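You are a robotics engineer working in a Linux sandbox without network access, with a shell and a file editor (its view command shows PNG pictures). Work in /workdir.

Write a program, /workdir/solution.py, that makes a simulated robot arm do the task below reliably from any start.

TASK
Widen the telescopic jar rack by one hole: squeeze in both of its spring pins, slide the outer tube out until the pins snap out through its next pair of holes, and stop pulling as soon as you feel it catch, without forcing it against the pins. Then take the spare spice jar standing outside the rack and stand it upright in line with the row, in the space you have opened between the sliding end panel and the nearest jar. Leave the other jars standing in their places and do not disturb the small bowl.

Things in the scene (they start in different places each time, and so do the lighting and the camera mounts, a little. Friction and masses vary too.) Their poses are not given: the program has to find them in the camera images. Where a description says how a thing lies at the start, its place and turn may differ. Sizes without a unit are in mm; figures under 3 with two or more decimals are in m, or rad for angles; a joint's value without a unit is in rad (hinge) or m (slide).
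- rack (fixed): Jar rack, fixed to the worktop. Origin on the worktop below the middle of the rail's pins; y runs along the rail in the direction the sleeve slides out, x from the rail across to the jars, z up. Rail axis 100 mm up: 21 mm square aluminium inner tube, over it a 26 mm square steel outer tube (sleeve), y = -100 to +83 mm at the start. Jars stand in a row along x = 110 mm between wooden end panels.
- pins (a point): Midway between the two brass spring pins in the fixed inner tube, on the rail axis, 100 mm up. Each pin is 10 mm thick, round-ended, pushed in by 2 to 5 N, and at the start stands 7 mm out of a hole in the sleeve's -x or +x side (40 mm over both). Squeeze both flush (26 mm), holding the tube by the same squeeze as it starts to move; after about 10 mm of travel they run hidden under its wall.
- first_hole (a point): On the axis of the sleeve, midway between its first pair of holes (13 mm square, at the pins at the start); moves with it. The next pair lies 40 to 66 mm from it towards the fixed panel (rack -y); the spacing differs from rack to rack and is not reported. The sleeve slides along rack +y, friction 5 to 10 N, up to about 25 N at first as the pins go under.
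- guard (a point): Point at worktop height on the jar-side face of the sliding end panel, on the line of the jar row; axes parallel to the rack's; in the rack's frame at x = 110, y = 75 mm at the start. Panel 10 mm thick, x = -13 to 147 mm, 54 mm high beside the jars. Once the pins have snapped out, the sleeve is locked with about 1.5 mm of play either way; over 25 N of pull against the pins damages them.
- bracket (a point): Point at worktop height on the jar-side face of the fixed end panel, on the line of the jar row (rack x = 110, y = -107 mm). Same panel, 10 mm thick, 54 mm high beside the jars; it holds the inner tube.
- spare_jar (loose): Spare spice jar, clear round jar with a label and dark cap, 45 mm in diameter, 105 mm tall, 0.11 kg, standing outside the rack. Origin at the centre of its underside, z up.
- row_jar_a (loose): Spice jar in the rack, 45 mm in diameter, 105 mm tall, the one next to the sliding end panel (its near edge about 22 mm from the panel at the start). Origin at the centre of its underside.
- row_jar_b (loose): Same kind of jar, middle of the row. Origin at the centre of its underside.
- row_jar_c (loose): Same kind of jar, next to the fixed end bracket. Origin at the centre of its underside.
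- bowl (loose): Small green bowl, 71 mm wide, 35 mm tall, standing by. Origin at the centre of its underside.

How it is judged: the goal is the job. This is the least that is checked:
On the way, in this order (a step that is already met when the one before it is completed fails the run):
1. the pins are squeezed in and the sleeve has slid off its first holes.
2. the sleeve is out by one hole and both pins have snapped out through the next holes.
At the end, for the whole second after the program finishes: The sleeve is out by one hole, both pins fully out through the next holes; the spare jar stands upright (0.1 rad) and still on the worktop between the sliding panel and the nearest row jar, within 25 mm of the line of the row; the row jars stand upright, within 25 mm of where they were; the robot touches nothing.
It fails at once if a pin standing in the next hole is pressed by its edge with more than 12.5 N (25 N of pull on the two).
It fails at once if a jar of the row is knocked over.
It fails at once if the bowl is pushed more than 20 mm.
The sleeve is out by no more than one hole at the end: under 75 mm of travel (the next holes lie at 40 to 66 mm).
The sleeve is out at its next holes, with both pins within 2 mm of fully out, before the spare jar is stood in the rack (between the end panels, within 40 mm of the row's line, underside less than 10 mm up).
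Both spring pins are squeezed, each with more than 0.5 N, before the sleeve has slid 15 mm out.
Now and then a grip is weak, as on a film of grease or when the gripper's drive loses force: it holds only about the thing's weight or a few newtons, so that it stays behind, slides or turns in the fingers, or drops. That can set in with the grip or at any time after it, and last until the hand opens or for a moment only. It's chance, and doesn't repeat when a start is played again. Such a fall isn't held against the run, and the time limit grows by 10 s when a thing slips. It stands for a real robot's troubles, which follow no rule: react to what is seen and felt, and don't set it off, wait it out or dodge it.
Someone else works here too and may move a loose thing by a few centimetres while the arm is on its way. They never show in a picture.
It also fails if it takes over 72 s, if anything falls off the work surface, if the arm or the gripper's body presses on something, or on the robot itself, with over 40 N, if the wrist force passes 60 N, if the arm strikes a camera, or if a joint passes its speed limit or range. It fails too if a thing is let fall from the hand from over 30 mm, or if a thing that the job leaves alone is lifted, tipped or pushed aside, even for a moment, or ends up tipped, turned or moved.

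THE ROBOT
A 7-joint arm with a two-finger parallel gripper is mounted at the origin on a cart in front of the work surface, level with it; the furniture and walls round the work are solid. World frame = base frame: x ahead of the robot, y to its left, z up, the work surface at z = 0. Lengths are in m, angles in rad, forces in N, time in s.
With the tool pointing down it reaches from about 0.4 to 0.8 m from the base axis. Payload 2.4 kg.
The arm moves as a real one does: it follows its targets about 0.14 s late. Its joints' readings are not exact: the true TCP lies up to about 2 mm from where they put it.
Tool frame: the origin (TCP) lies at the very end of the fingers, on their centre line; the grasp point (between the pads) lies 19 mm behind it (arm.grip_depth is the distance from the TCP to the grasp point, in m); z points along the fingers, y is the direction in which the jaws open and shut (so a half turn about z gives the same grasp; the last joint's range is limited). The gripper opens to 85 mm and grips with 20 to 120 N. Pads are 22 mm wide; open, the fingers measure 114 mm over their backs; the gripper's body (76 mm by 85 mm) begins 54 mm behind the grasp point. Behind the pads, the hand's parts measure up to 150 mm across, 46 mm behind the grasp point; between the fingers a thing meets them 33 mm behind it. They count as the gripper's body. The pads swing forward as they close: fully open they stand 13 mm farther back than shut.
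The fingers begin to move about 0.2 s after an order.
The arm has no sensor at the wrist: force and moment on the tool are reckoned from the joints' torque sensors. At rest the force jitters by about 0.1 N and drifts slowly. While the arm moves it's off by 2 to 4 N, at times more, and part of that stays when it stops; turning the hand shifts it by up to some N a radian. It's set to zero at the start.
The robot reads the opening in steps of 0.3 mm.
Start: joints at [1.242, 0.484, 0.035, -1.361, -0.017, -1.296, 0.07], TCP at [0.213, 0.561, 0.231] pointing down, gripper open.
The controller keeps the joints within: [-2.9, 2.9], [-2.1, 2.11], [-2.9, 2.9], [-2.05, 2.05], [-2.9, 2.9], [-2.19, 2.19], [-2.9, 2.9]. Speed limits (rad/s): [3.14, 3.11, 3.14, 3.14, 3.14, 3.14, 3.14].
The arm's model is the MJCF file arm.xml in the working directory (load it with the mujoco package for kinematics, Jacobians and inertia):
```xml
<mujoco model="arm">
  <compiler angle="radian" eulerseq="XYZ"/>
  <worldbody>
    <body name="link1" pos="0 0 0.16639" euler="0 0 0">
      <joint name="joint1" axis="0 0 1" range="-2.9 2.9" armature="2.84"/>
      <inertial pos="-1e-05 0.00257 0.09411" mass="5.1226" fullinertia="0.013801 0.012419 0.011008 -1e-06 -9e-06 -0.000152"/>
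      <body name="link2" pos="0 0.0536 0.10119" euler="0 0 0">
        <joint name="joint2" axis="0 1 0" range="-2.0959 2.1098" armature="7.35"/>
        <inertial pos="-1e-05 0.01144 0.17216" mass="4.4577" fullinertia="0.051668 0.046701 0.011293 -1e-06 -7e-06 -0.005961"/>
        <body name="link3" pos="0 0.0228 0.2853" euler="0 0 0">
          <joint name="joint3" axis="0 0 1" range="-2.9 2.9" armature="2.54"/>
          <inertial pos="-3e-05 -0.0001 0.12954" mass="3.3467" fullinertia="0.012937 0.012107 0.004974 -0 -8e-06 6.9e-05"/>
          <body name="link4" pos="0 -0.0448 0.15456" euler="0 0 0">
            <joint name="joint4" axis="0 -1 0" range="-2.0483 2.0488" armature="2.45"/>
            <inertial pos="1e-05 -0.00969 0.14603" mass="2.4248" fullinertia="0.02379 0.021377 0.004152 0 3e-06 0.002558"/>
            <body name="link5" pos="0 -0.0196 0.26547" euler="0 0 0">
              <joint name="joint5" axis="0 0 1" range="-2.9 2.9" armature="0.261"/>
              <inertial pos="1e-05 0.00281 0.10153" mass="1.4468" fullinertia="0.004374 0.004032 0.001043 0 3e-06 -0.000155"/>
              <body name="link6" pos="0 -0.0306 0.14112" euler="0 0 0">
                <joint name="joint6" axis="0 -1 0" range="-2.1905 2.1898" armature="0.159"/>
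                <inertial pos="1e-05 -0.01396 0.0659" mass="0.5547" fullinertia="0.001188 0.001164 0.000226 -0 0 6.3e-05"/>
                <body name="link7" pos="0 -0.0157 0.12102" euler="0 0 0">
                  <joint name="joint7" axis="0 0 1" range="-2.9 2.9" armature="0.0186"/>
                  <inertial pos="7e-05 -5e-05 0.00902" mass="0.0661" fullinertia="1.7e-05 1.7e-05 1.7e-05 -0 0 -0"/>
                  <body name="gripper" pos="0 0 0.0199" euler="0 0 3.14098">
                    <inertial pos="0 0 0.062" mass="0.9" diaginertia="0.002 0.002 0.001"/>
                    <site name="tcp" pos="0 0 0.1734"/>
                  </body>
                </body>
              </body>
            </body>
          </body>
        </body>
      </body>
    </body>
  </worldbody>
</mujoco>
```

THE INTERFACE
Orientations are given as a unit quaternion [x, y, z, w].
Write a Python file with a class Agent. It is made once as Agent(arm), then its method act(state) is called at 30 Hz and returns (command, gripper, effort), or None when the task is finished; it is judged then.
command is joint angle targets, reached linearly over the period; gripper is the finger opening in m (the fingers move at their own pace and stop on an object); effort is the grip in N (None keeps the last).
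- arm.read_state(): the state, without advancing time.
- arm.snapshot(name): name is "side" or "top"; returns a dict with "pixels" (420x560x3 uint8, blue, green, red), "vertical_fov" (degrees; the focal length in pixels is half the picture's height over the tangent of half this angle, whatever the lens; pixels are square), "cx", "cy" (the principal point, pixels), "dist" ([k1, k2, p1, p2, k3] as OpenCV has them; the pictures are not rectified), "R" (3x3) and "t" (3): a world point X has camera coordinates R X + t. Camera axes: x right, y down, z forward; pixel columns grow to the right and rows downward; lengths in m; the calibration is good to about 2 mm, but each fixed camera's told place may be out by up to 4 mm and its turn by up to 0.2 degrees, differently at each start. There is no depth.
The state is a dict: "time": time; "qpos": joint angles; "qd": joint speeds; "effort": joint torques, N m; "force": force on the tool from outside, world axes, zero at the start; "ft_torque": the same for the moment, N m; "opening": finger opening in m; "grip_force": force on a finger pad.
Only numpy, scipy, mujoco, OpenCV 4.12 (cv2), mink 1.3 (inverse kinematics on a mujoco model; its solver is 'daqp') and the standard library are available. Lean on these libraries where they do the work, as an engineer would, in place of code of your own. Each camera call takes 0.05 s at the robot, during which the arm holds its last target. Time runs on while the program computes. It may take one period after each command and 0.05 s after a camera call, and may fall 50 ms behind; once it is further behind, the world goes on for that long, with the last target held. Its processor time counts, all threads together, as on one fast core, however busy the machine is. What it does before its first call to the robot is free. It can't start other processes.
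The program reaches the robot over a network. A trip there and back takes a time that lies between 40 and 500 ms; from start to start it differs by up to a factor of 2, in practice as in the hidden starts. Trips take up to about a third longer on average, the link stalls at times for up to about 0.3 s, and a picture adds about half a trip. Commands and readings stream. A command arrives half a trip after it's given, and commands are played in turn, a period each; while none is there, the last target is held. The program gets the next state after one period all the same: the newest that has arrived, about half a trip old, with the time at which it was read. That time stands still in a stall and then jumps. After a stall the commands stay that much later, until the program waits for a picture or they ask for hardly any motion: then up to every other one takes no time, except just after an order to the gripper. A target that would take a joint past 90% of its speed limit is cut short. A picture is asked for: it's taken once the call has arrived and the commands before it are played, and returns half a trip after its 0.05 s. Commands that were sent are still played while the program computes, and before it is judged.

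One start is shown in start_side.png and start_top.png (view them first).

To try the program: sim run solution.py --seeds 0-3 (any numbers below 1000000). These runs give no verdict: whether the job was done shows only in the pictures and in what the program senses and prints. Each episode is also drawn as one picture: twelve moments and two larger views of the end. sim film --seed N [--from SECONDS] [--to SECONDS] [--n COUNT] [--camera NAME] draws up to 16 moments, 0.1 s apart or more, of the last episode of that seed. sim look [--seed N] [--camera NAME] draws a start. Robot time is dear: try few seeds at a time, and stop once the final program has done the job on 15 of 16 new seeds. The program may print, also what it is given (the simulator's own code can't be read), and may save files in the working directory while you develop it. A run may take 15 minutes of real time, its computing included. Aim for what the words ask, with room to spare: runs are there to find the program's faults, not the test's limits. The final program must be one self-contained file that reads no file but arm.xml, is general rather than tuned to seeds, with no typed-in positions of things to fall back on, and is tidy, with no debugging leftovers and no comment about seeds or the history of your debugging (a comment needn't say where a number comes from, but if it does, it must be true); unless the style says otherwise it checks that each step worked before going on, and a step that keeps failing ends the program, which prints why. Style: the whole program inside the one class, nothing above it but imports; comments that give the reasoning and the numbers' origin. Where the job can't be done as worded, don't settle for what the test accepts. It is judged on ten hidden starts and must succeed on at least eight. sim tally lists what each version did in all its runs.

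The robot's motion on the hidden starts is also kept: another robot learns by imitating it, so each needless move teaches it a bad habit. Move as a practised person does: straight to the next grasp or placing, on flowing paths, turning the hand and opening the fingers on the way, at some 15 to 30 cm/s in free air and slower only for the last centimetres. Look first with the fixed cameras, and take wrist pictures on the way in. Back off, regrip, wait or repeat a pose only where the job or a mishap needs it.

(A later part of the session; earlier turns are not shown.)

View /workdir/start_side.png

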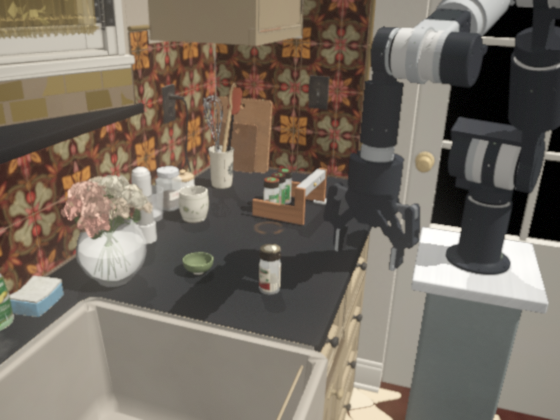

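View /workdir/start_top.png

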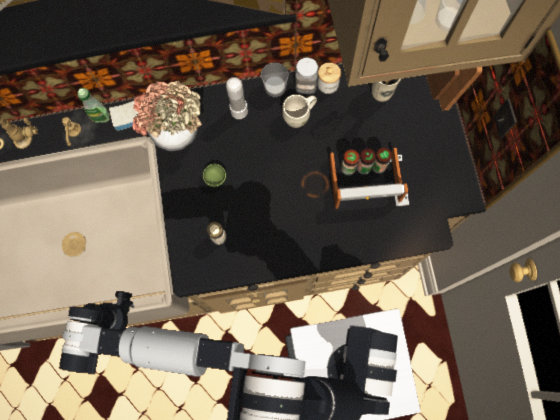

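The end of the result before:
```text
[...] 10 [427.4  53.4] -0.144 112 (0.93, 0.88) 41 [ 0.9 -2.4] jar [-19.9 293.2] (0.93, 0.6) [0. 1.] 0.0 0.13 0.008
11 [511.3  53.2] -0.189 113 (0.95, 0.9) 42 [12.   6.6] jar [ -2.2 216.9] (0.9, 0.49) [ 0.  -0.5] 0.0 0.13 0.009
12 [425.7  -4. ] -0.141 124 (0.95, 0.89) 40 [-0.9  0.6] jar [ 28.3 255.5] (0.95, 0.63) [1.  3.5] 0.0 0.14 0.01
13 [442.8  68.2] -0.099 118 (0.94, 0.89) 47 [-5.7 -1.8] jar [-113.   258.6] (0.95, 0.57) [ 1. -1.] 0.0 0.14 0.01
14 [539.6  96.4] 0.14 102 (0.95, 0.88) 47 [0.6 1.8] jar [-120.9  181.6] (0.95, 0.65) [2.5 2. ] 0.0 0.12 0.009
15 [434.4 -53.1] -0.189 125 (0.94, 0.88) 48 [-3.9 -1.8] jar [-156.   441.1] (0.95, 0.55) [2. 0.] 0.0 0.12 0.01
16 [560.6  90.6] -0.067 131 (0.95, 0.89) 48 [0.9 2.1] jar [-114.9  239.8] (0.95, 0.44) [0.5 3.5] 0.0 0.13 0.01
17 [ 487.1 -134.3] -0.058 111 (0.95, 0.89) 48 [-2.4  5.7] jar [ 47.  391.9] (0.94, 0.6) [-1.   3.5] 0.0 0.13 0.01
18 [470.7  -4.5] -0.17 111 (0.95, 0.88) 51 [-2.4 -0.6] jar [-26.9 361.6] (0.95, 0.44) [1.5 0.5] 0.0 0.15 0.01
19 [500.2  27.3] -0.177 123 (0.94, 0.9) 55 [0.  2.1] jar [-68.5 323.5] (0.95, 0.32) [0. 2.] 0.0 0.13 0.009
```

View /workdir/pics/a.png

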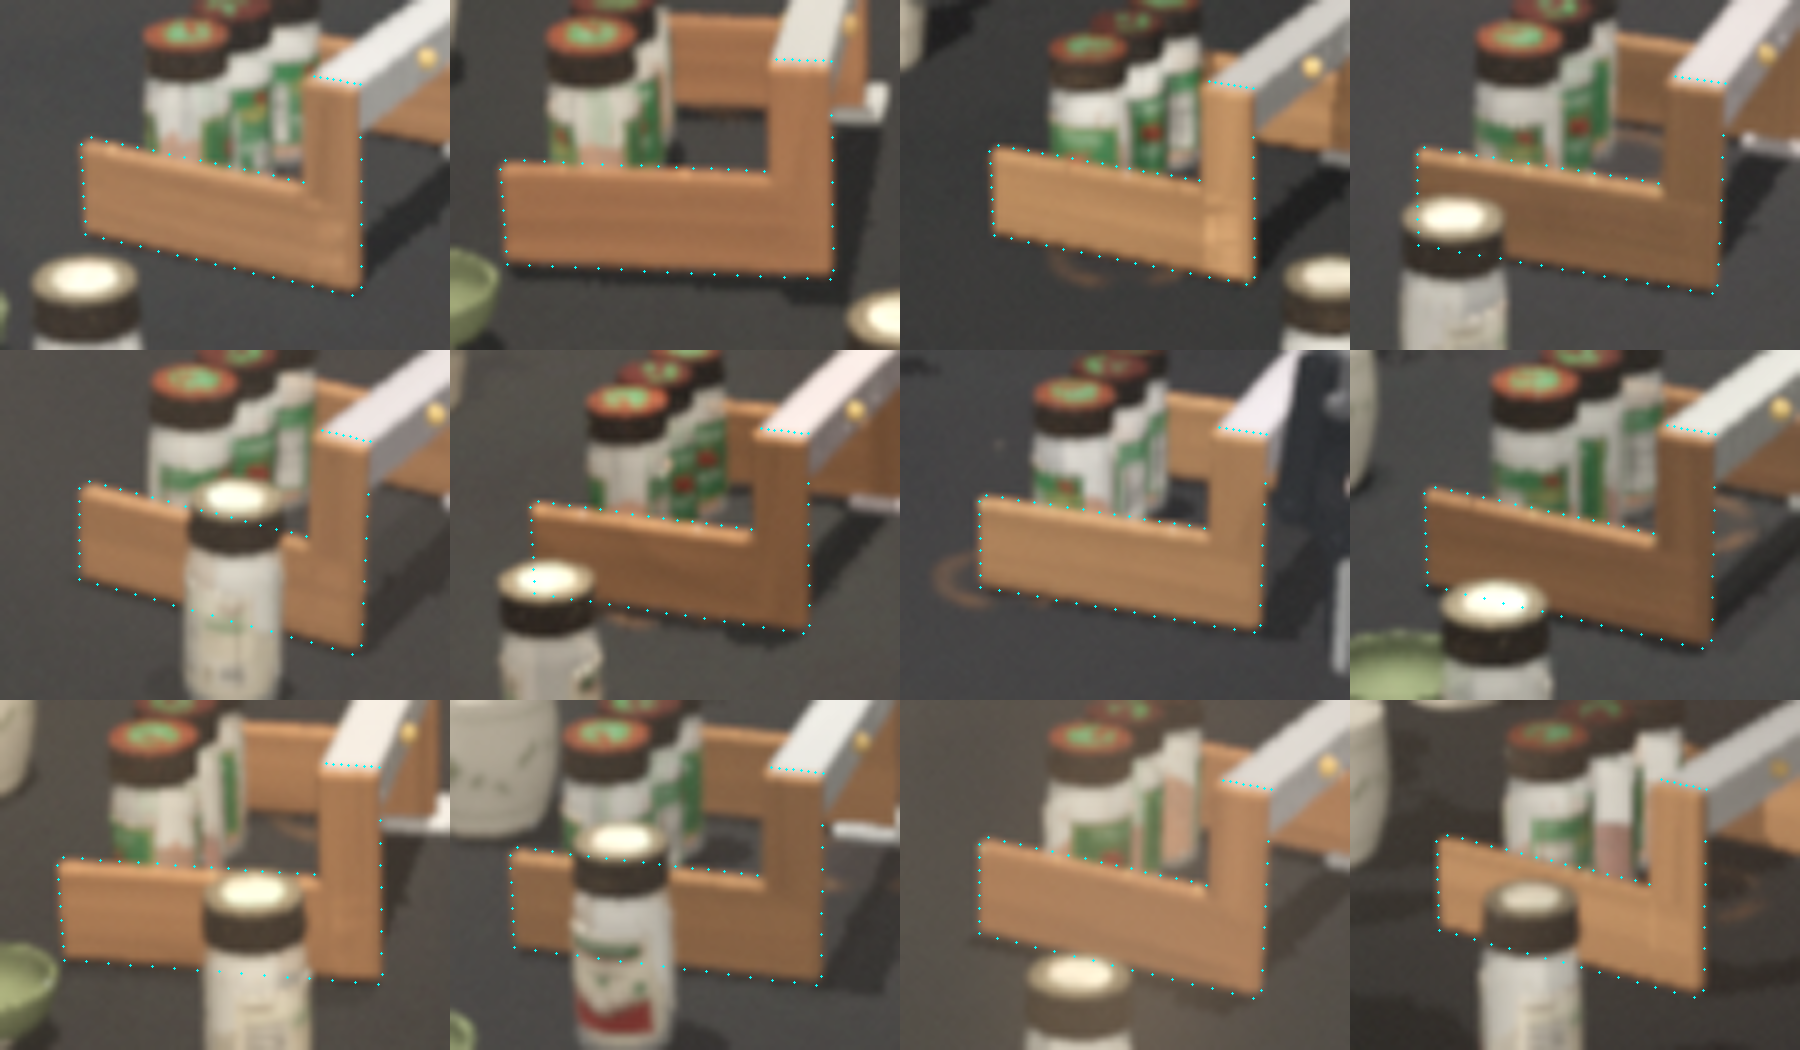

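```bash
cd /workdir; cat > mot.txt <<'E'
    # ------------------------------------------------------------------ moving

    def _tool_pose(self, qpos):
        """Grasp point and orientation of the hand at these joint angles."""
        self.fk.update(qpos)
        tcp = self.fk.get_transform_frame_to_world("tcp", "site")
        rot = Rotation.from_matrix(tcp.rotation().as_matrix())
        return tcp.translation() + rot.apply([0, 0, self.arm.grip_depth]), rot

    def _step(self, pos=None, rot=None):
        """The command that takes the grasp point to pos and rot within this period."""
        self.pos = self.pos if pos is None else pos
        self.rot = self.rot if rot is None else rot
        tcp = self.pos - self.rot.apply([0, 0, self.arm.grip_depth])
        self.tool_task.set_target(mink.SE3.from_rotation_and_translation(
            mink.SO3.from_matrix(self.rot.as_matrix()), tcp))
        for _ in range(2):
            speeds = mink.solve_ik(self.ik, [self.tool_task, self.posture_task], self.DT, "daqp",
                                   damping=1e-6, limits=self.limits)
            self.ik.integrate_inplace(speeds, self.DT)
        return self.ik.q, self.opening, self.effort

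    def _hold(self, seconds):
        for _ in range(round(seconds / self.DT)):
            yield self._step()

    def _move(self, points, rot=None, speed=0.28, end_speed=0.06):
        """One flowing move to the last point, rounding off the corners at the others.

        The hand has finished turning at three quarters of the way, and the last 15 mm are
        taken at end_speed.
        """
        corners = np.array([self.pos, *points])
        degree = min(2, len(points))
        knots = np.r_[[0] * degree, np.linspace(0, 1, len(corners) - degree + 1), [1] * degree]
        path = BSpline(knots, corners, degree)(np.linspace(0, 1, 200))
        chords = np.diff(path, axis=0)
        ds = np.linalg.norm(chords, axis=1) + 1e-9
        s = np.r_[0, np.cumsum(ds)]
        bend = np.linalg.norm(np.diff(chords / ds[:, None], axis=0), axis=1) / ds[1:]
        cap = np.r_[0, np.minimum(speed, np.sqrt(self.ACCEL / (bend + 1e-6))), 0]
        cap = np.where(s > s[-1] - 0.015, np.minimum(cap, end_speed), cap)
        v = np.sqrt((cap ** 2 + 2 * self.ACCEL * abs(s[:, None] - s)).min(1))
        t = np.r_[0, np.cumsum(2 * ds / (v[1:] + v[:-1]))]
        done = np.interp(np.arange(0, t[-1] + 2 * self.DT, self.DT), t, s)
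        done = np.r_[gaussian_filter1d(done, 1.2, mode="nearest")[:-1], s[-1]]
        share = np.minimum(done / (0.75 * s[-1]), 1)
        ends = Rotation.concatenate([self.rot, self.rot if rot is None else rot])
        turns = Slerp([0, 1], ends)(np.clip(share ** 2 * (3 - 2 * share), 0, 1))
        for i, distance in enumerate(done):
            yield self._step(np.array([np.interp(distance, s, axis) for axis in path.T]), turns[i])

    def _hand(self, lean=0.0):
        """Fingers down and jaws across the rack, the wrist leaning towards the rack's +y."""
        down = Rotation.from_matrix(np.column_stack([-self.along, -self.across, -self.UP]))
        return Rotation.from_rotvec(-lean * self.across) * down

E
cat > init.txt <<'E'
    def __init__(self, arm):
        self.arm = arm
        model = mujoco.MjModel.from_xml_path("arm.xml")
        self.fk, self.ik = mink.Configuration(model), mink.Configuration(model)
        self.tool_task = mink.FrameTask("tcp", "site", position_cost=1.0, orientation_cost=0.5)
        # The spare degree of freedom keeps joint 3 near zero, and so the elbow up.
        self.posture_task = mink.PostureTask(model, cost=[0, 0, 0.003, 0, 0, 0, 0])
        self.limits = [mink.ConfigurationLimit(model, min_distance_from_limits=0.05)]
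        self.cam_shift = {"top": np.zeros(3), "side": np.zeros(3)}
        self.opening, self.effort = 0.085, 20
        self.history = deque(maxlen=60)
        self.script = self._job()

    def act(self, state):
        self.state = state
        if not self.history or state["time"] > self.history[-1]["time"]:
            self.history.append(state)
        try:
            return next(self.script, None)
        except self.Failure as why:
            print(f"Stopped: {why}.")
            return None

E
cat > log.txt <<'E'

import pickle, time as _t
_A=Agent
class Agent(_A):
    def _look(s,n):
        c=_A._look(s,n); s.__dict__.setdefault('P',[]).append((s.state['time'],n,{k:v for k,v in c.items() if k not in('grey','white','wood')})); return c
    def act(s,st):
        r=_A.act(s,st)
        s.__dict__.setdefault('L',[]).append(dict(st,cmd=s.pos.copy(),op=s.opening,eff=s.effort,qc=s.ik.q,tcp=s._tool_pose(st['qpos'])[0]))
        if r is None: pickle.dump(dict(L=s.L,P=s.P,rack=s.rack,R=s.turn.as_matrix()),open('data/log_new.pkl','wb'))
        return r
E
cat > e1.txt <<'E'
    ACCEL=0.7
    def _force(s,n=3): return np.mean([h['force'] for h in list(s.history)[-n:]],0)
    def _job(s):
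        s.ik.update(s.state['qpos']); s.posture_task.set_target(s.state['qpos']); s.pos,s.rot=s._tool_pose(s.state['qpos'])
        print(s.rot.as_matrix().round(2))
        s._survey()
        g=s.rack+.1*s.UP-.002*s.along
        s.opening=.064
        yield from s._move([g+.13*s.UP+.05*s.along,g+.11*s.UP,g],s._hand())
        yield from s._hold(.7)
        f0=s._force(6)
        while s.opening>.030 and abs((s._force()-f0)@s.across)<10:
            s.opening-=.015*s.DT; yield s._step()
        yield from s._hold(.7)
        s.opening=0
        for i in range(90):
            yield s._step(s.pos+s.across*np.clip((s._force(1)-f0)@s.across*.00012,-.004,.004)*s.DT)
        s.effort=60
        yield from s._hold(.7)
        f0=s._force(6); p=s.pos
        d=0
        while d<.07 and -(s._force(1)-f0)@s.along<(35 if d<.02 else 19):
            d+=(.01 if d<.034 else .004)*s.DT; yield s._step(p+d*s.along)
        yield from s._hold(.5)
        yield from s._move([s.pos-.002*s.along])
        yield from s._hold(.5)
        s.opening=.064
        yield from s._hold(1)
        print(d,s._sleeve_travel(s._look('side'))); s._look('top')
E
(echo "from collections import deque"; cat head.txt init.txt mot.txt vis.txt e1.txt log.txt) > exp.py; sim run exp.py --seeds 0; mv data/log_new.pkl data/log_0.pkl
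cat > plot.py <<'E'
import sys,pickle,numpy as np,cv2
d=pickle.load(open(f'data/log_{sys.argv[1]}.pkl','rb'));L=d['L'];R=d['R']
G=lambda k:np.array([l[k] for l in L]); t=G('time')
a,b=(float(sys.argv[2]),float(sys.argv[3])) if len(sys.argv)>2 else (0,t[-1]); m=(t>=a)&(t<=b)
c=(G('cmd')-d['rack'])@R*1e3;p=(G('tcp')-d['rack'])@R*1e3
rows=[('force xyz=rgb',G('force')@R),('torque',G('ft_torque')@R),('x cmd/act',np.c_[c[:,0],p[:,0]]),('y',np.c_[c[:,1],p[:,1]]),('z',np.c_[c[:,2],p[:,2]]),('open cmd/act, gripf',np.c_[G('op')*1e3,G('opening')*1e3,G('grip_force')])]
out=[];W=1500
for n,v in rows:
    H=330 if n[0]=='f' else 170
    im=np.full((H,W,3),255,'u1');v=v[m];lo,hi=v.min(),v.max()+1e-9
    X=lambda x:60+(x-a)/(b-a)*(W-70);Y=lambda y:H-12-(y-lo)/(hi-lo)*(H-24)
    def ticks(lo,hi,n):
        s=10**np.floor(np.log10((hi-lo)/n)); s*=[k for k in(1,2,5,10) if (hi-lo)/s/k<=n][0]; return np.arange(np.ceil(lo/s)*s,hi,s)
    for y in ticks(lo,hi,H//22): cv2.line(im,(60,int(Y(y))),(W,int(Y(y))),(220,)*3);cv2.putText(im,'%.4g'%round(y,6),(2,int(Y(y))+4),0,.4,0)
    for x in ticks(a,b,30): cv2.line(im,(int(X(x)),0),(int(X(x)),H),(220,)*3);cv2.putText(im,'%.3g'%x,(int(X(x)),H-1),0,.4,0)
    for k in range(v.shape[1]): cv2.polylines(im,[np.c_[X(t[m]),Y(v[:,k])].astype('i4')],0,[(0,0,220),(0,150,0),(220,0,0)][k],1,16)
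    cv2.putText(im,n,(70,14),0,.5,0);out.append(im)
cv2.imwrite('pics/p.png',np.vstack(out))
E
python plot.py 0 3.5 25
```

View /workdir/pics/p.png

```text
seed 0: ran (27.46 s, 0.09 s of it while the program computed)
  peaks (forces smoothed over 0.04 s; joint_speed as a share of its limit): {'wrist_N': 0.84, 'joint_speed': 0.61}
  printed:
    [[ 0.35  0.93 -0.  ]
     [ 0.93 -0.35 -0.  ]
     [-0.   -0.   -1.  ]]
    0.07013333333333316 8.673617379884035e-18
seed 0 drawn, picture: /workdir/pics/film_21_0.png
1 run
```

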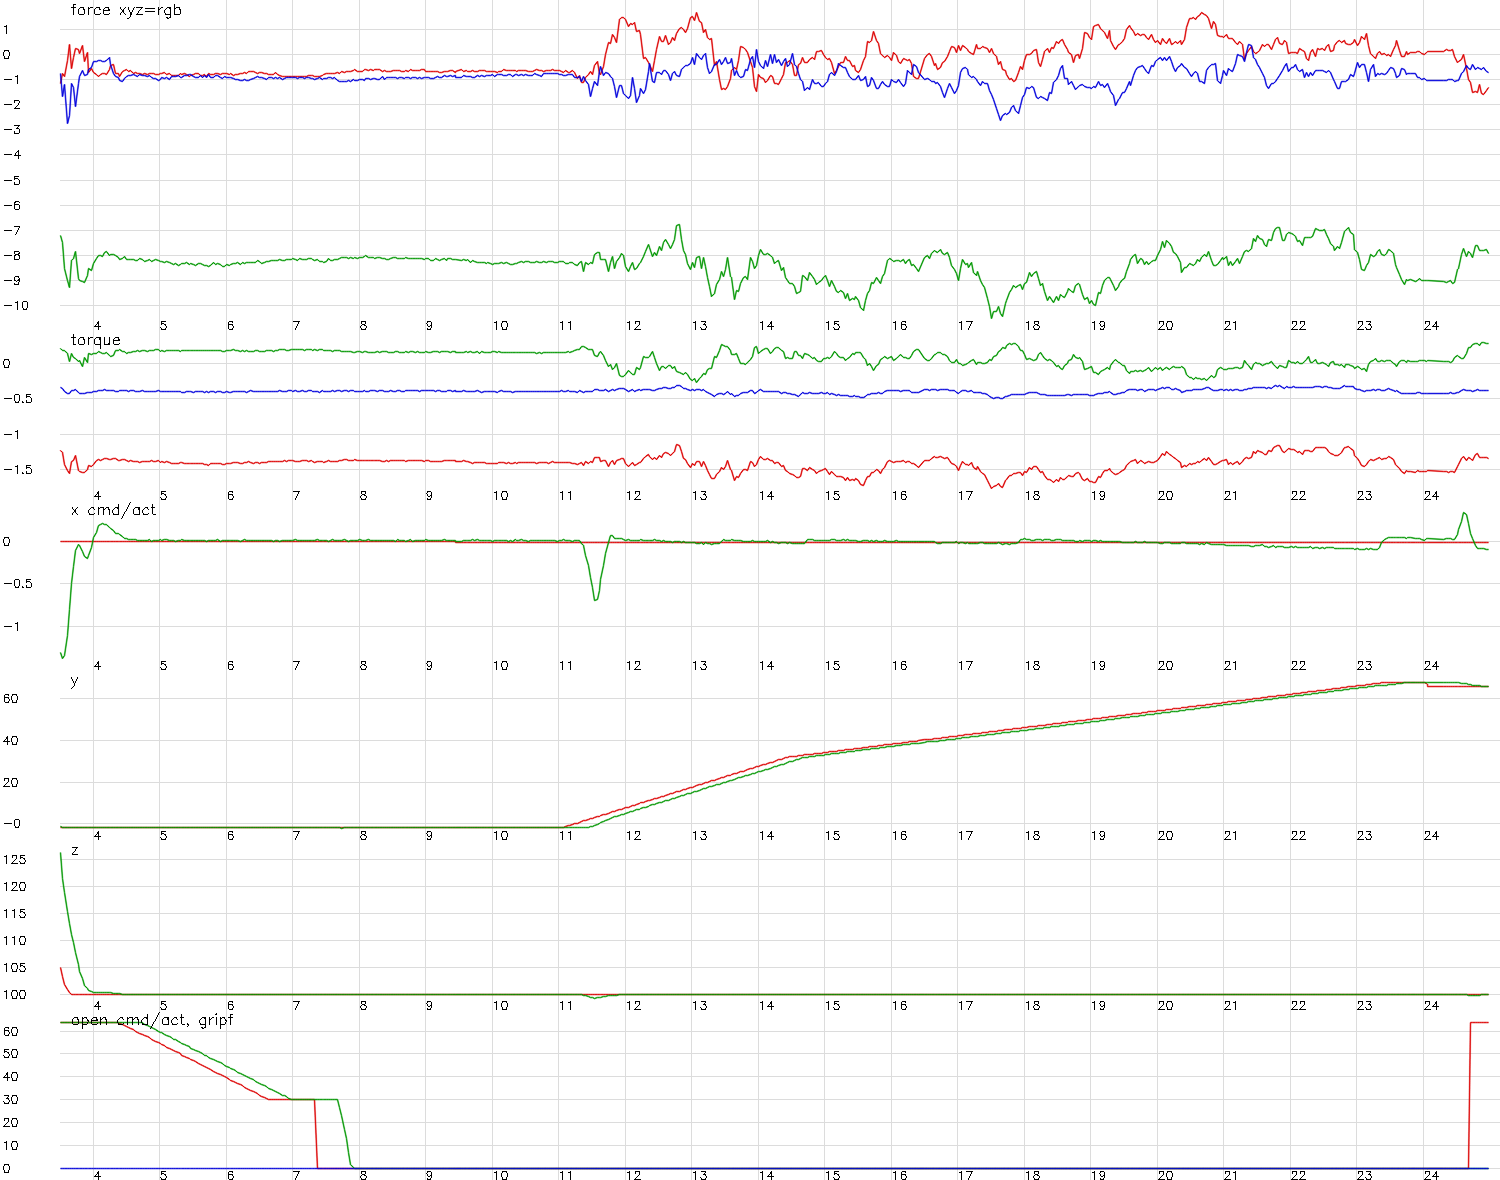

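```bash
cd /workdir; sed -i 's/tcp.translation() + rot/tcp.translation() - rot/; s/tcp = self.pos - self.rot/tcp = self.pos + self.rot/; s/\[-self.along, -self.across, -self.UP\]/[self.along, self.across, -self.UP]/' mot.txt
(echo "from collections import deque"; cat head.txt init.txt mot.txt vis.txt e1.txt log.txt) > exp.py; sim run exp.py --seeds 0; mv data/log_new.pkl data/log_0.pkl; python plot.py 0 3.5 25
```

View /workdir/pics/p.png

```text
seed 0: ran (27.27 s, 0.05 s of it while the program computed)
  peaks (forces smoothed over 0.04 s; joint_speed as a share of its limit): {'wrist_N': 22.29, 'joint_speed': 0.22}
  printed:
    [[ 0.35  0.93 -0.  ]
     [ 0.93 -0.35 -0.  ]
     [-0.   -0.   -1.  ]]
    0.06959999999999983 0.06300000000000007
seed 0 drawn, picture: /workdir/pics/film_22_0.png
1 run
```

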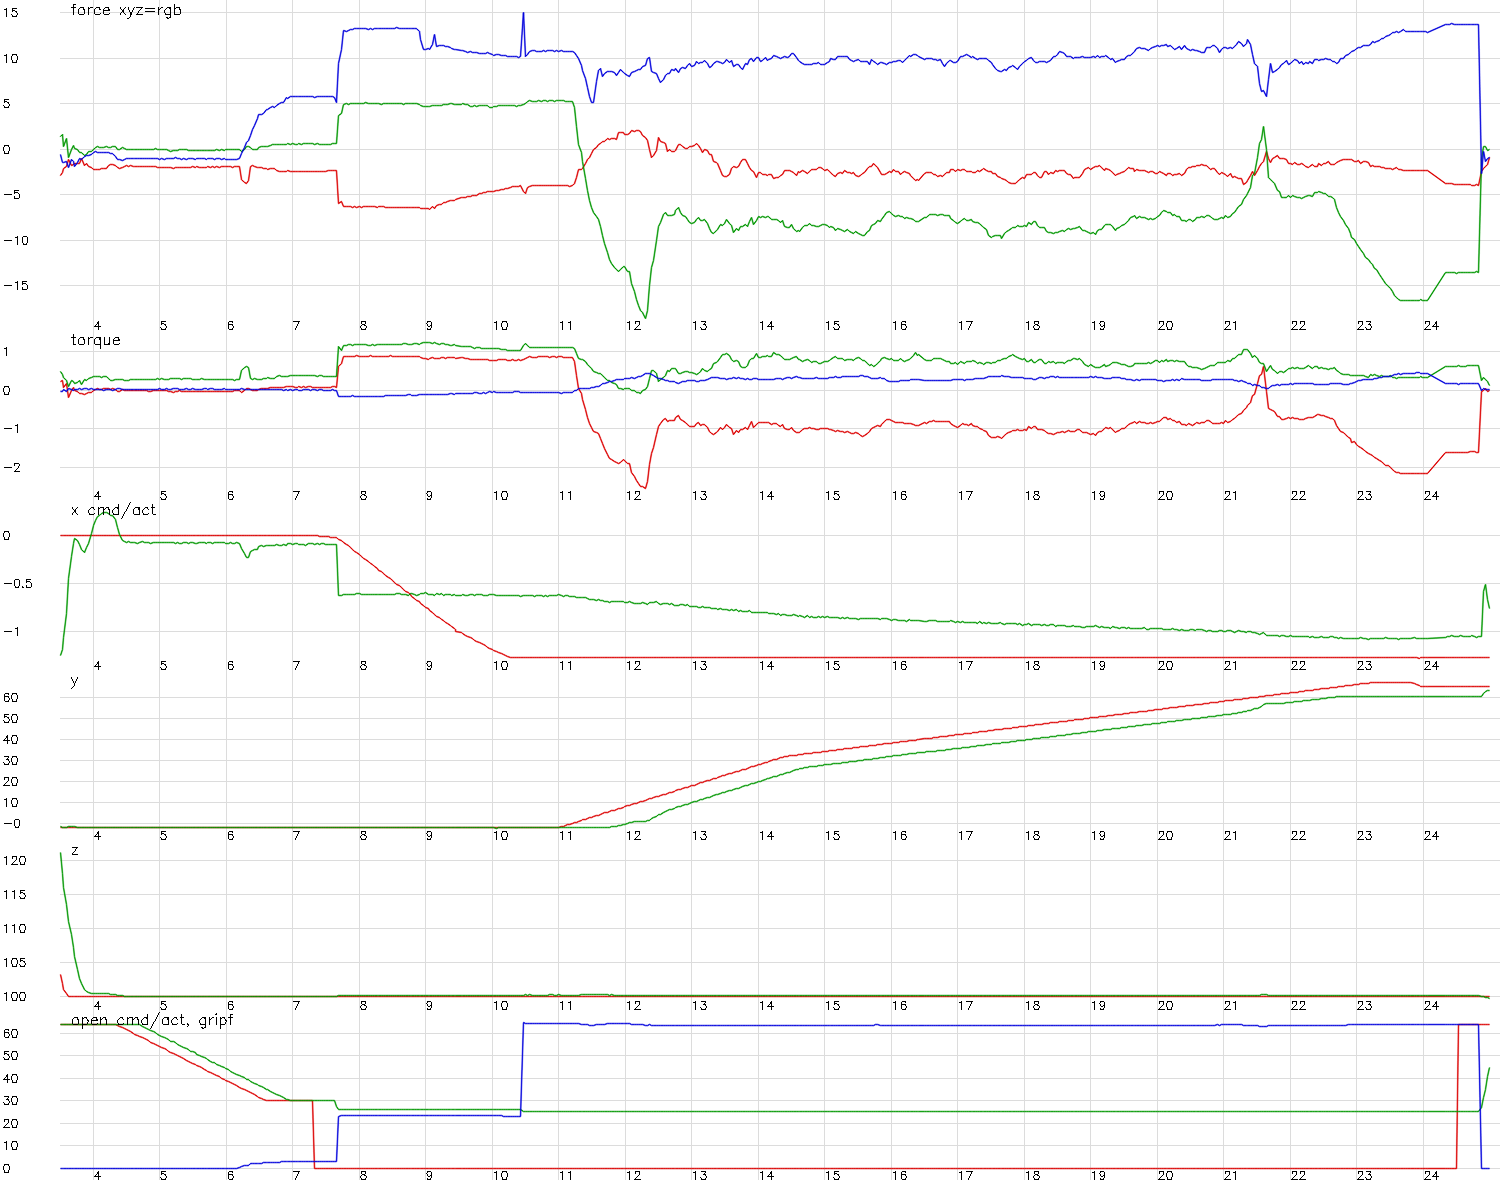

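```bash
cd /workdir; cat > k.py <<'E'
import pickle,numpy as np,mujoco,sys
np.set_printoptions(precision=2,suppress=True,linewidth=200)
d=pickle.load(open('data/log_0.pkl','rb'));L=d['L'];R=d['R']
m=mujoco.MjModel.from_xml_path('arm.xml');D=mujoco.MjData(m)
for l in L[::3]:
    if 10.9<l['time']<12.7 or 20.9<l['time']<25.6 or 5<l['time']<5.2 or 8<l['time']<8.1:
        D.qpos[:]=l['qpos'];mujoco.mj_forward(m,D)
        print('%.2f'%l['time'],(l['qc']-l['qpos'])*1e3,l['effort']-D.qfrc_bias,'%.1f %.1f %.1f'%((l['cmd']-d['rack'])@R[:,1]*1e3,(l['tcp']-d['rack'])@R[:,1]*1e3,l['force']@R[:,1]))
t=np.array([l['time'] for l in L]);print(np.unique(np.diff(t).round(2),return_counts=True))
E
python k.py
```

View /workdir/pics/film_22_0.png

```text
5.03 [ 0.01  0.01  0.03  0.15 -0.03 -0.    0.01] [-2.52  3.3   0.07 -0.96 -0.99  0.99  0.16] -2.0 -2.0 -0.0
5.13 [ 0.01 -0.    0.04  0.14 -0.02  0.01 -0.  ] [-2.5   3.32  0.12 -0.94 -0.97  0.98  0.17] -2.0 -2.1 -0.1
8.03 [ 0.06 -0.17 -0.05 -0.34  0.04  2.09 -0.45] [-2.68  2.72 -0.23 -1.2  -1.13  1.55 -0.03] -2.0 -2.2 5.0
10.93 [ 0.96 -0.76 -0.06 -1.67  0.12  1.02 -0.14] [-0.92  0.52 -0.1  -3.93 -1.03  1.27  0.09] -2.0 -2.2 5.3
11.03 [ 1.65 -0.56 -0.03 -1.38  0.11  0.93  0.55] [-0.92  0.53 -0.12 -3.94 -1.04  1.26  0.09] -1.7 -2.2 5.3
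11.13 [ 3.75  0.04 -0.05 -0.47  0.09  0.6   2.64] [-0.9   0.53 -0.1  -3.91 -1.03  1.27  0.1 ] -0.7 -2.2 5.2
11.23 [ 5.77  0.64 -0.05  0.44  0.09  0.31  4.5 ] [ 0.1   1.29 -0.1  -3.36 -1.04  1.27  0.13] 0.3 -2.2 4.6
11.33 [ 7.39  1.23  0.07  1.38  0.58 -0.    5.46] [ 2.25  3.06 -0.06 -1.85 -0.68  1.26  0.18] 1.3 -2.2 -0.4
11.43 [ 8.68  1.78  0.16  2.37  1.9  -0.25  5.71] [ 3.97  5.   -0.12 -0.43  0.    1.1   0.18] 2.3 -2.1 -4.5
11.53 [ 9.85  2.33  0.3   3.32  2.94 -0.58  6.04] [5.2  6.04 0.38 0.98 0.48 1.   0.21] 3.3 -2.0 -7.0
11.62 [10.61  2.72  0.98  4.16  3.79 -0.89  6.28] [5.87 7.26 1.53 2.18 0.92 0.87 0.27] 4.3 -2.0 -8.5
11.73 [11.14  2.83  1.71  4.52  4.68 -0.51  6.33] [7.05 6.96 2.79 2.24 1.45 0.97 0.34] 5.3 -1.8 -11.3
11.83 [11.74  2.85  2.33  4.75  5.34 -0.03  6.54] [7.84 6.92 3.65 2.53 1.79 1.05 0.4 ] 6.3 -1.6 -13.0
11.93 [12.24  2.94  2.59  4.95  5.55  0.14  6.85] [7.99 7.17 3.78 2.14 1.9  0.86 0.41] 7.3 -1.0 -13.3
12.03 [12.11  2.91  2.59  4.92  5.51  0.19  6.7 ] [7.94 6.87 4.04 2.49 2.05 0.96 0.45] 8.3 0.0 -13.4
12.13 [12.31  2.9   2.74  5.03  6.03  0.49  6.69] [8.87 7.02 4.59 2.58 2.4  1.12 0.45] 9.3 0.7 -15.7
12.22 [12.97  2.99  3.4   5.32  6.71  0.95  7.11] [9.77 7.08 5.71 2.97 2.69 1.26 0.51] 10.3 0.9 -17.7
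12.33 [13.32  2.98  3.97  5.49  7.19  1.38  7.21] [10.01  7.38  6.05  3.34  2.73  1.54  0.57] 11.3 1.3 -17.7
12.43 [12.73  3.01  3.85  5.44  6.97  1.    7.04] [7.13 6.8  6.16 3.34 2.85 1.53 0.52] 12.3 2.7 -12.2
12.53 [11.61  2.92  3.76  5.15  5.91  0.55  6.89] [5.48 6.78 6.11 1.82 2.2  1.03 0.44] 13.3 4.5 -8.0
12.63 [10.66  2.81  3.77  4.9   5.43  0.24  6.53] [4.96 6.84 5.96 2.01 1.98 0.95 0.4 ] 14.3 6.1 -7.3
20.93 [6.87 2.48 3.42 4.35 4.18 1.72 3.55] [4.61 7.98 5.57 2.75 1.38 1.38 0.43] 58.1 51.6 -7.6
21.02 [6.92 2.51 3.42 4.41 4.18 1.73 3.6 ] [4.51 8.25 5.5  2.5  1.34 1.33 0.42] 58.5 52.0 -7.2
21.12 [6.84 2.51 3.4  4.41 4.16 1.68 3.56] [4.36 8.17 5.57 2.65 1.36 1.4  0.41] 58.9 52.4 -7.1
21.23 [6.72 2.51 3.37 4.37 4.12 1.61 3.5 ] [3.99 8.5  5.49 2.37 1.3  1.41 0.4 ] 59.3 52.9 -6.3
21.33 [6.48 2.45 3.18 4.28 4.09 1.5  3.3 ] [3.52 8.38 4.5  2.44 1.15 1.45 0.35] 59.7 53.5 -5.1
21.43 [6.24 2.42 2.67 4.08 3.77 1.22 3.16] [2.86 8.16 3.57 1.57 0.84 1.11 0.28] 60.1 54.4 -2.9
21.53 [5.82 2.29 2.07 3.7  2.97 0.82 3.  ] [1.72 7.16 2.28 1.32 0.34 1.13 0.26] 60.5 55.6 0.7
21.63 [ 4.96  2.14  0.98  3.17  1.81 -0.17  2.7 ] [-0.01  6.34  0.51  0.61 -0.02  0.65  0.19] 60.9 57.4 0.0
21.73 [ 5.58  2.28  0.99  3.45  1.9  -0.07  2.95] [ 3.43  7.55  1.37  1.66 -0.03  0.64  0.27] 61.3 57.4 -3.6
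21.83 [6.12 2.39 1.02 3.68 2.1  0.2  3.05] [3.94 7.56 1.32 1.72 0.11 0.74 0.28] 61.7 57.4 -4.6
21.93 [6.46 2.43 1.02 3.77 2.34 0.45 3.11] [4.18 7.77 1.37 1.81 0.22 0.85 0.3 ] 62.1 57.6 -5.3
22.03 [6.56 2.44 1.02 3.8  2.34 0.5  3.15] [3.91 7.7  1.2  1.98 0.1  0.93 0.3 ] 62.5 57.9 -5.1
22.13 [6.56 2.47 1.01 3.8  2.33 0.51 3.15] [3.98 7.6  1.32 2.1  0.15 0.94 0.31] 62.9 58.3 -5.3
22.23 [6.58 2.48 1.02 3.81 2.32 0.52 3.18] [3.88 7.64 1.2  2.12 0.09 0.98 0.33] 63.3 58.7 -5.2
22.32 [6.64 2.49 1.03 3.86 2.31 0.52 3.21] [3.9  7.6  1.25 2.05 0.11 0.93 0.32] 63.7 59.1 -5.1
22.43 [6.62 2.51 1.02 3.89 2.29 0.52 3.22] [3.76 7.81 1.05 1.81 0.02 0.85 0.3 ] 64.1 59.5 -4.7
22.53 [6.57 2.47 1.02 3.83 2.28 0.54 3.17] [3.83 7.87 1.16 1.81 0.04 0.89 0.3 ] 64.5 59.9 -4.9
22.63 [6.57 2.48 1.02 3.83 2.28 0.56 3.14] [3.96 7.73 1.3  1.98 0.12 0.93 0.31] 64.9 60.3 -5.3
22.73 [6.77 2.52 1.06 3.96 2.68 0.81 3.14] [4.7  7.6  1.42 2.29 0.48 1.06 0.31] 65.3 60.5 -7.0
22.83 [7.11 2.54 1.1  4.07 3.23 1.27 3.13] [5.37 7.95 1.25 2.38 0.67 1.18 0.3 ] 65.7 60.5 -8.3
22.93 [7.58 2.58 1.14 4.26 3.68 1.62 3.24] [6.   8.1  1.32 2.57 0.93 1.33 0.33] 66.1 60.5 -9.7
23.02 [7.83 2.64 1.5  4.38 3.77 1.91 3.46] [6.26 8.26 2.36 2.77 0.98 1.47 0.39] 66.5 60.5 -10.7
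23.13 [8.03 2.66 1.81 4.49 4.18 2.33 3.46] [6.7  8.35 2.82 3.   1.28 1.61 0.42] 66.9 60.5 -11.9
23.23 [8.28 2.69 2.1  4.63 4.46 2.67 3.57] [6.96 8.44 3.15 3.3  1.36 1.78 0.46] 67.3 60.5 -12.7
23.33 [8.29 2.62 2.37 4.6  4.78 3.08 3.42] [7.38 8.53 3.61 3.48 1.55 1.9  0.47] 67.6 60.6 -13.7
23.43 [7.81 2.33 2.66 4.21 5.12 3.61 2.83] [7.73 8.63 4.01 3.74 1.69 2.07 0.5 ] 67.6 60.6 -14.7
23.53 [7.34 2.04 2.93 3.86 5.43 4.13 2.21] [8.08 8.73 4.43 3.87 1.85 2.18 0.53] 67.6 60.6 -15.7
23.62 [7.02 1.82 3.13 3.58 5.61 4.53 1.85] [8.27 8.63 4.78 4.01 1.98 2.28 0.56] 67.6 60.6 -16.5
23.73 [6.93 1.78 3.2  3.5  5.65 4.62 1.71] [8.39 8.79 4.82 4.11 2.01 2.31 0.59] 67.6 60.6 -16.7
23.81 [6.52 1.58 3.19 3.21 5.67 4.74 1.23] [8.38 8.79 4.81 4.13 2.02 2.31 0.59] 67.4 60.6 -16.6
23.93 [ 3.85  0.4   3.18  1.33  5.7   5.42 -1.42] [8.35 8.78 4.79 4.13 2.02 2.3  0.59] 65.9 60.6 -16.6
24.02 [ 3.27  0.15  3.2   0.93  5.72  5.57 -1.97] [7.14 7.91 4.8  3.64 2.   2.33 0.54] 65.6 60.6 -16.6
24.06 [ 3.28  0.16  3.2   0.94  5.7   5.56 -1.96] [5.69 6.85 4.81 2.98 2.02 2.37 0.43] 65.6 60.6 -16.6
24.06 [ 3.28  0.16  3.2   0.94  5.7   5.56 -1.96] [5.69 6.85 4.81 2.98 2.02 2.37 0.43] 65.6 60.6 -16.6
24.33 [ 3.47  0.16  3.12  0.93  5.58  5.56 -0.32] [ 2.67  3.6   4.92 -0.27  2.11  2.62  0.05] 65.6 60.6 -13.6
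24.43 [ 3.48  0.18  3.14  0.93  5.58  5.56 -0.24] [ 2.78  3.63  4.96 -0.35  2.13  2.64  0.04] 65.6 60.6 -13.6
24.52 [ 3.47  0.17  3.13  0.93  5.56  5.55 -0.2 ] [ 2.79  3.6   4.92 -0.33  2.1   2.64  0.05] 65.6 60.6 -13.6
24.63 [ 3.47  0.17  3.14  0.94  5.56  5.56 -0.21] [ 2.78  3.63  4.91 -0.36  2.11  2.64  0.02] 65.6 60.6 -13.5
24.73 [ 3.48  0.18  3.13  0.93  5.57  5.55 -0.19] [ 2.78  3.63  4.9  -0.33  2.1   2.66  0.04] 65.6 60.6 -13.5
24.83 [ 3.48  0.16  3.12  0.93  5.57  5.55 -0.18] [ 2.78  3.61  4.9  -0.3   2.1   2.67  0.04] 65.6 60.6 -13.5
24.93 [ 2.82 -0.2   1.82  1.03  2.32 -0.26 -0.29] [2.17 2.8  1.81 0.31 0.19 0.47 0.05] 65.6 62.9 0.3
25.03 [ 2.08 -0.19  0.67  0.99  1.59 -0.38 -0.29] [2.11 2.67 2.3  0.9  0.64 0.58 0.02] 65.6 63.9 -0.3
25.13 [ 1.29 -0.16  0.44  0.98  1.02 -0.39 -0.29] [ 1.94  2.36  2.34  1.51  0.56  0.51 -0.03] 65.6 64.4 -0.0
25.23 [ 0.67 -0.17  0.28  0.98  0.65 -0.4  -0.29] [ 1.83  1.95  2.27  2.55  0.51  0.67 -0.05] 65.6 64.8 -0.2
25.33 [ 0.27 -0.18  0.15  0.99  0.41 -0.37 -0.29] [ 1.75  1.83  2.14  3.14  0.43  0.66 -0.11] 65.6 65.1 0.1
25.43 [ 0.07 -0.18  0.09  0.98  0.26 -0.38 -0.29] [ 1.87  1.75  2.24  3.49  0.51  0.54 -0.16] 65.6 65.2 0.1
25.53 [-0.02 -0.18  0.06  0.81  0.17 -0.39 -0.17] [ 1.93  1.56  2.33  3.56  0.51  0.67 -0.12] 65.6 65.4 -0.2
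(array([0.  , 0.01, 0.02, 0.03, 0.04, 0.06, 0.08, 0.09, 0.28, 0.47]), array([  9,   2,  72, 517, 148,   1,   1,   1,   1,   1]))
```

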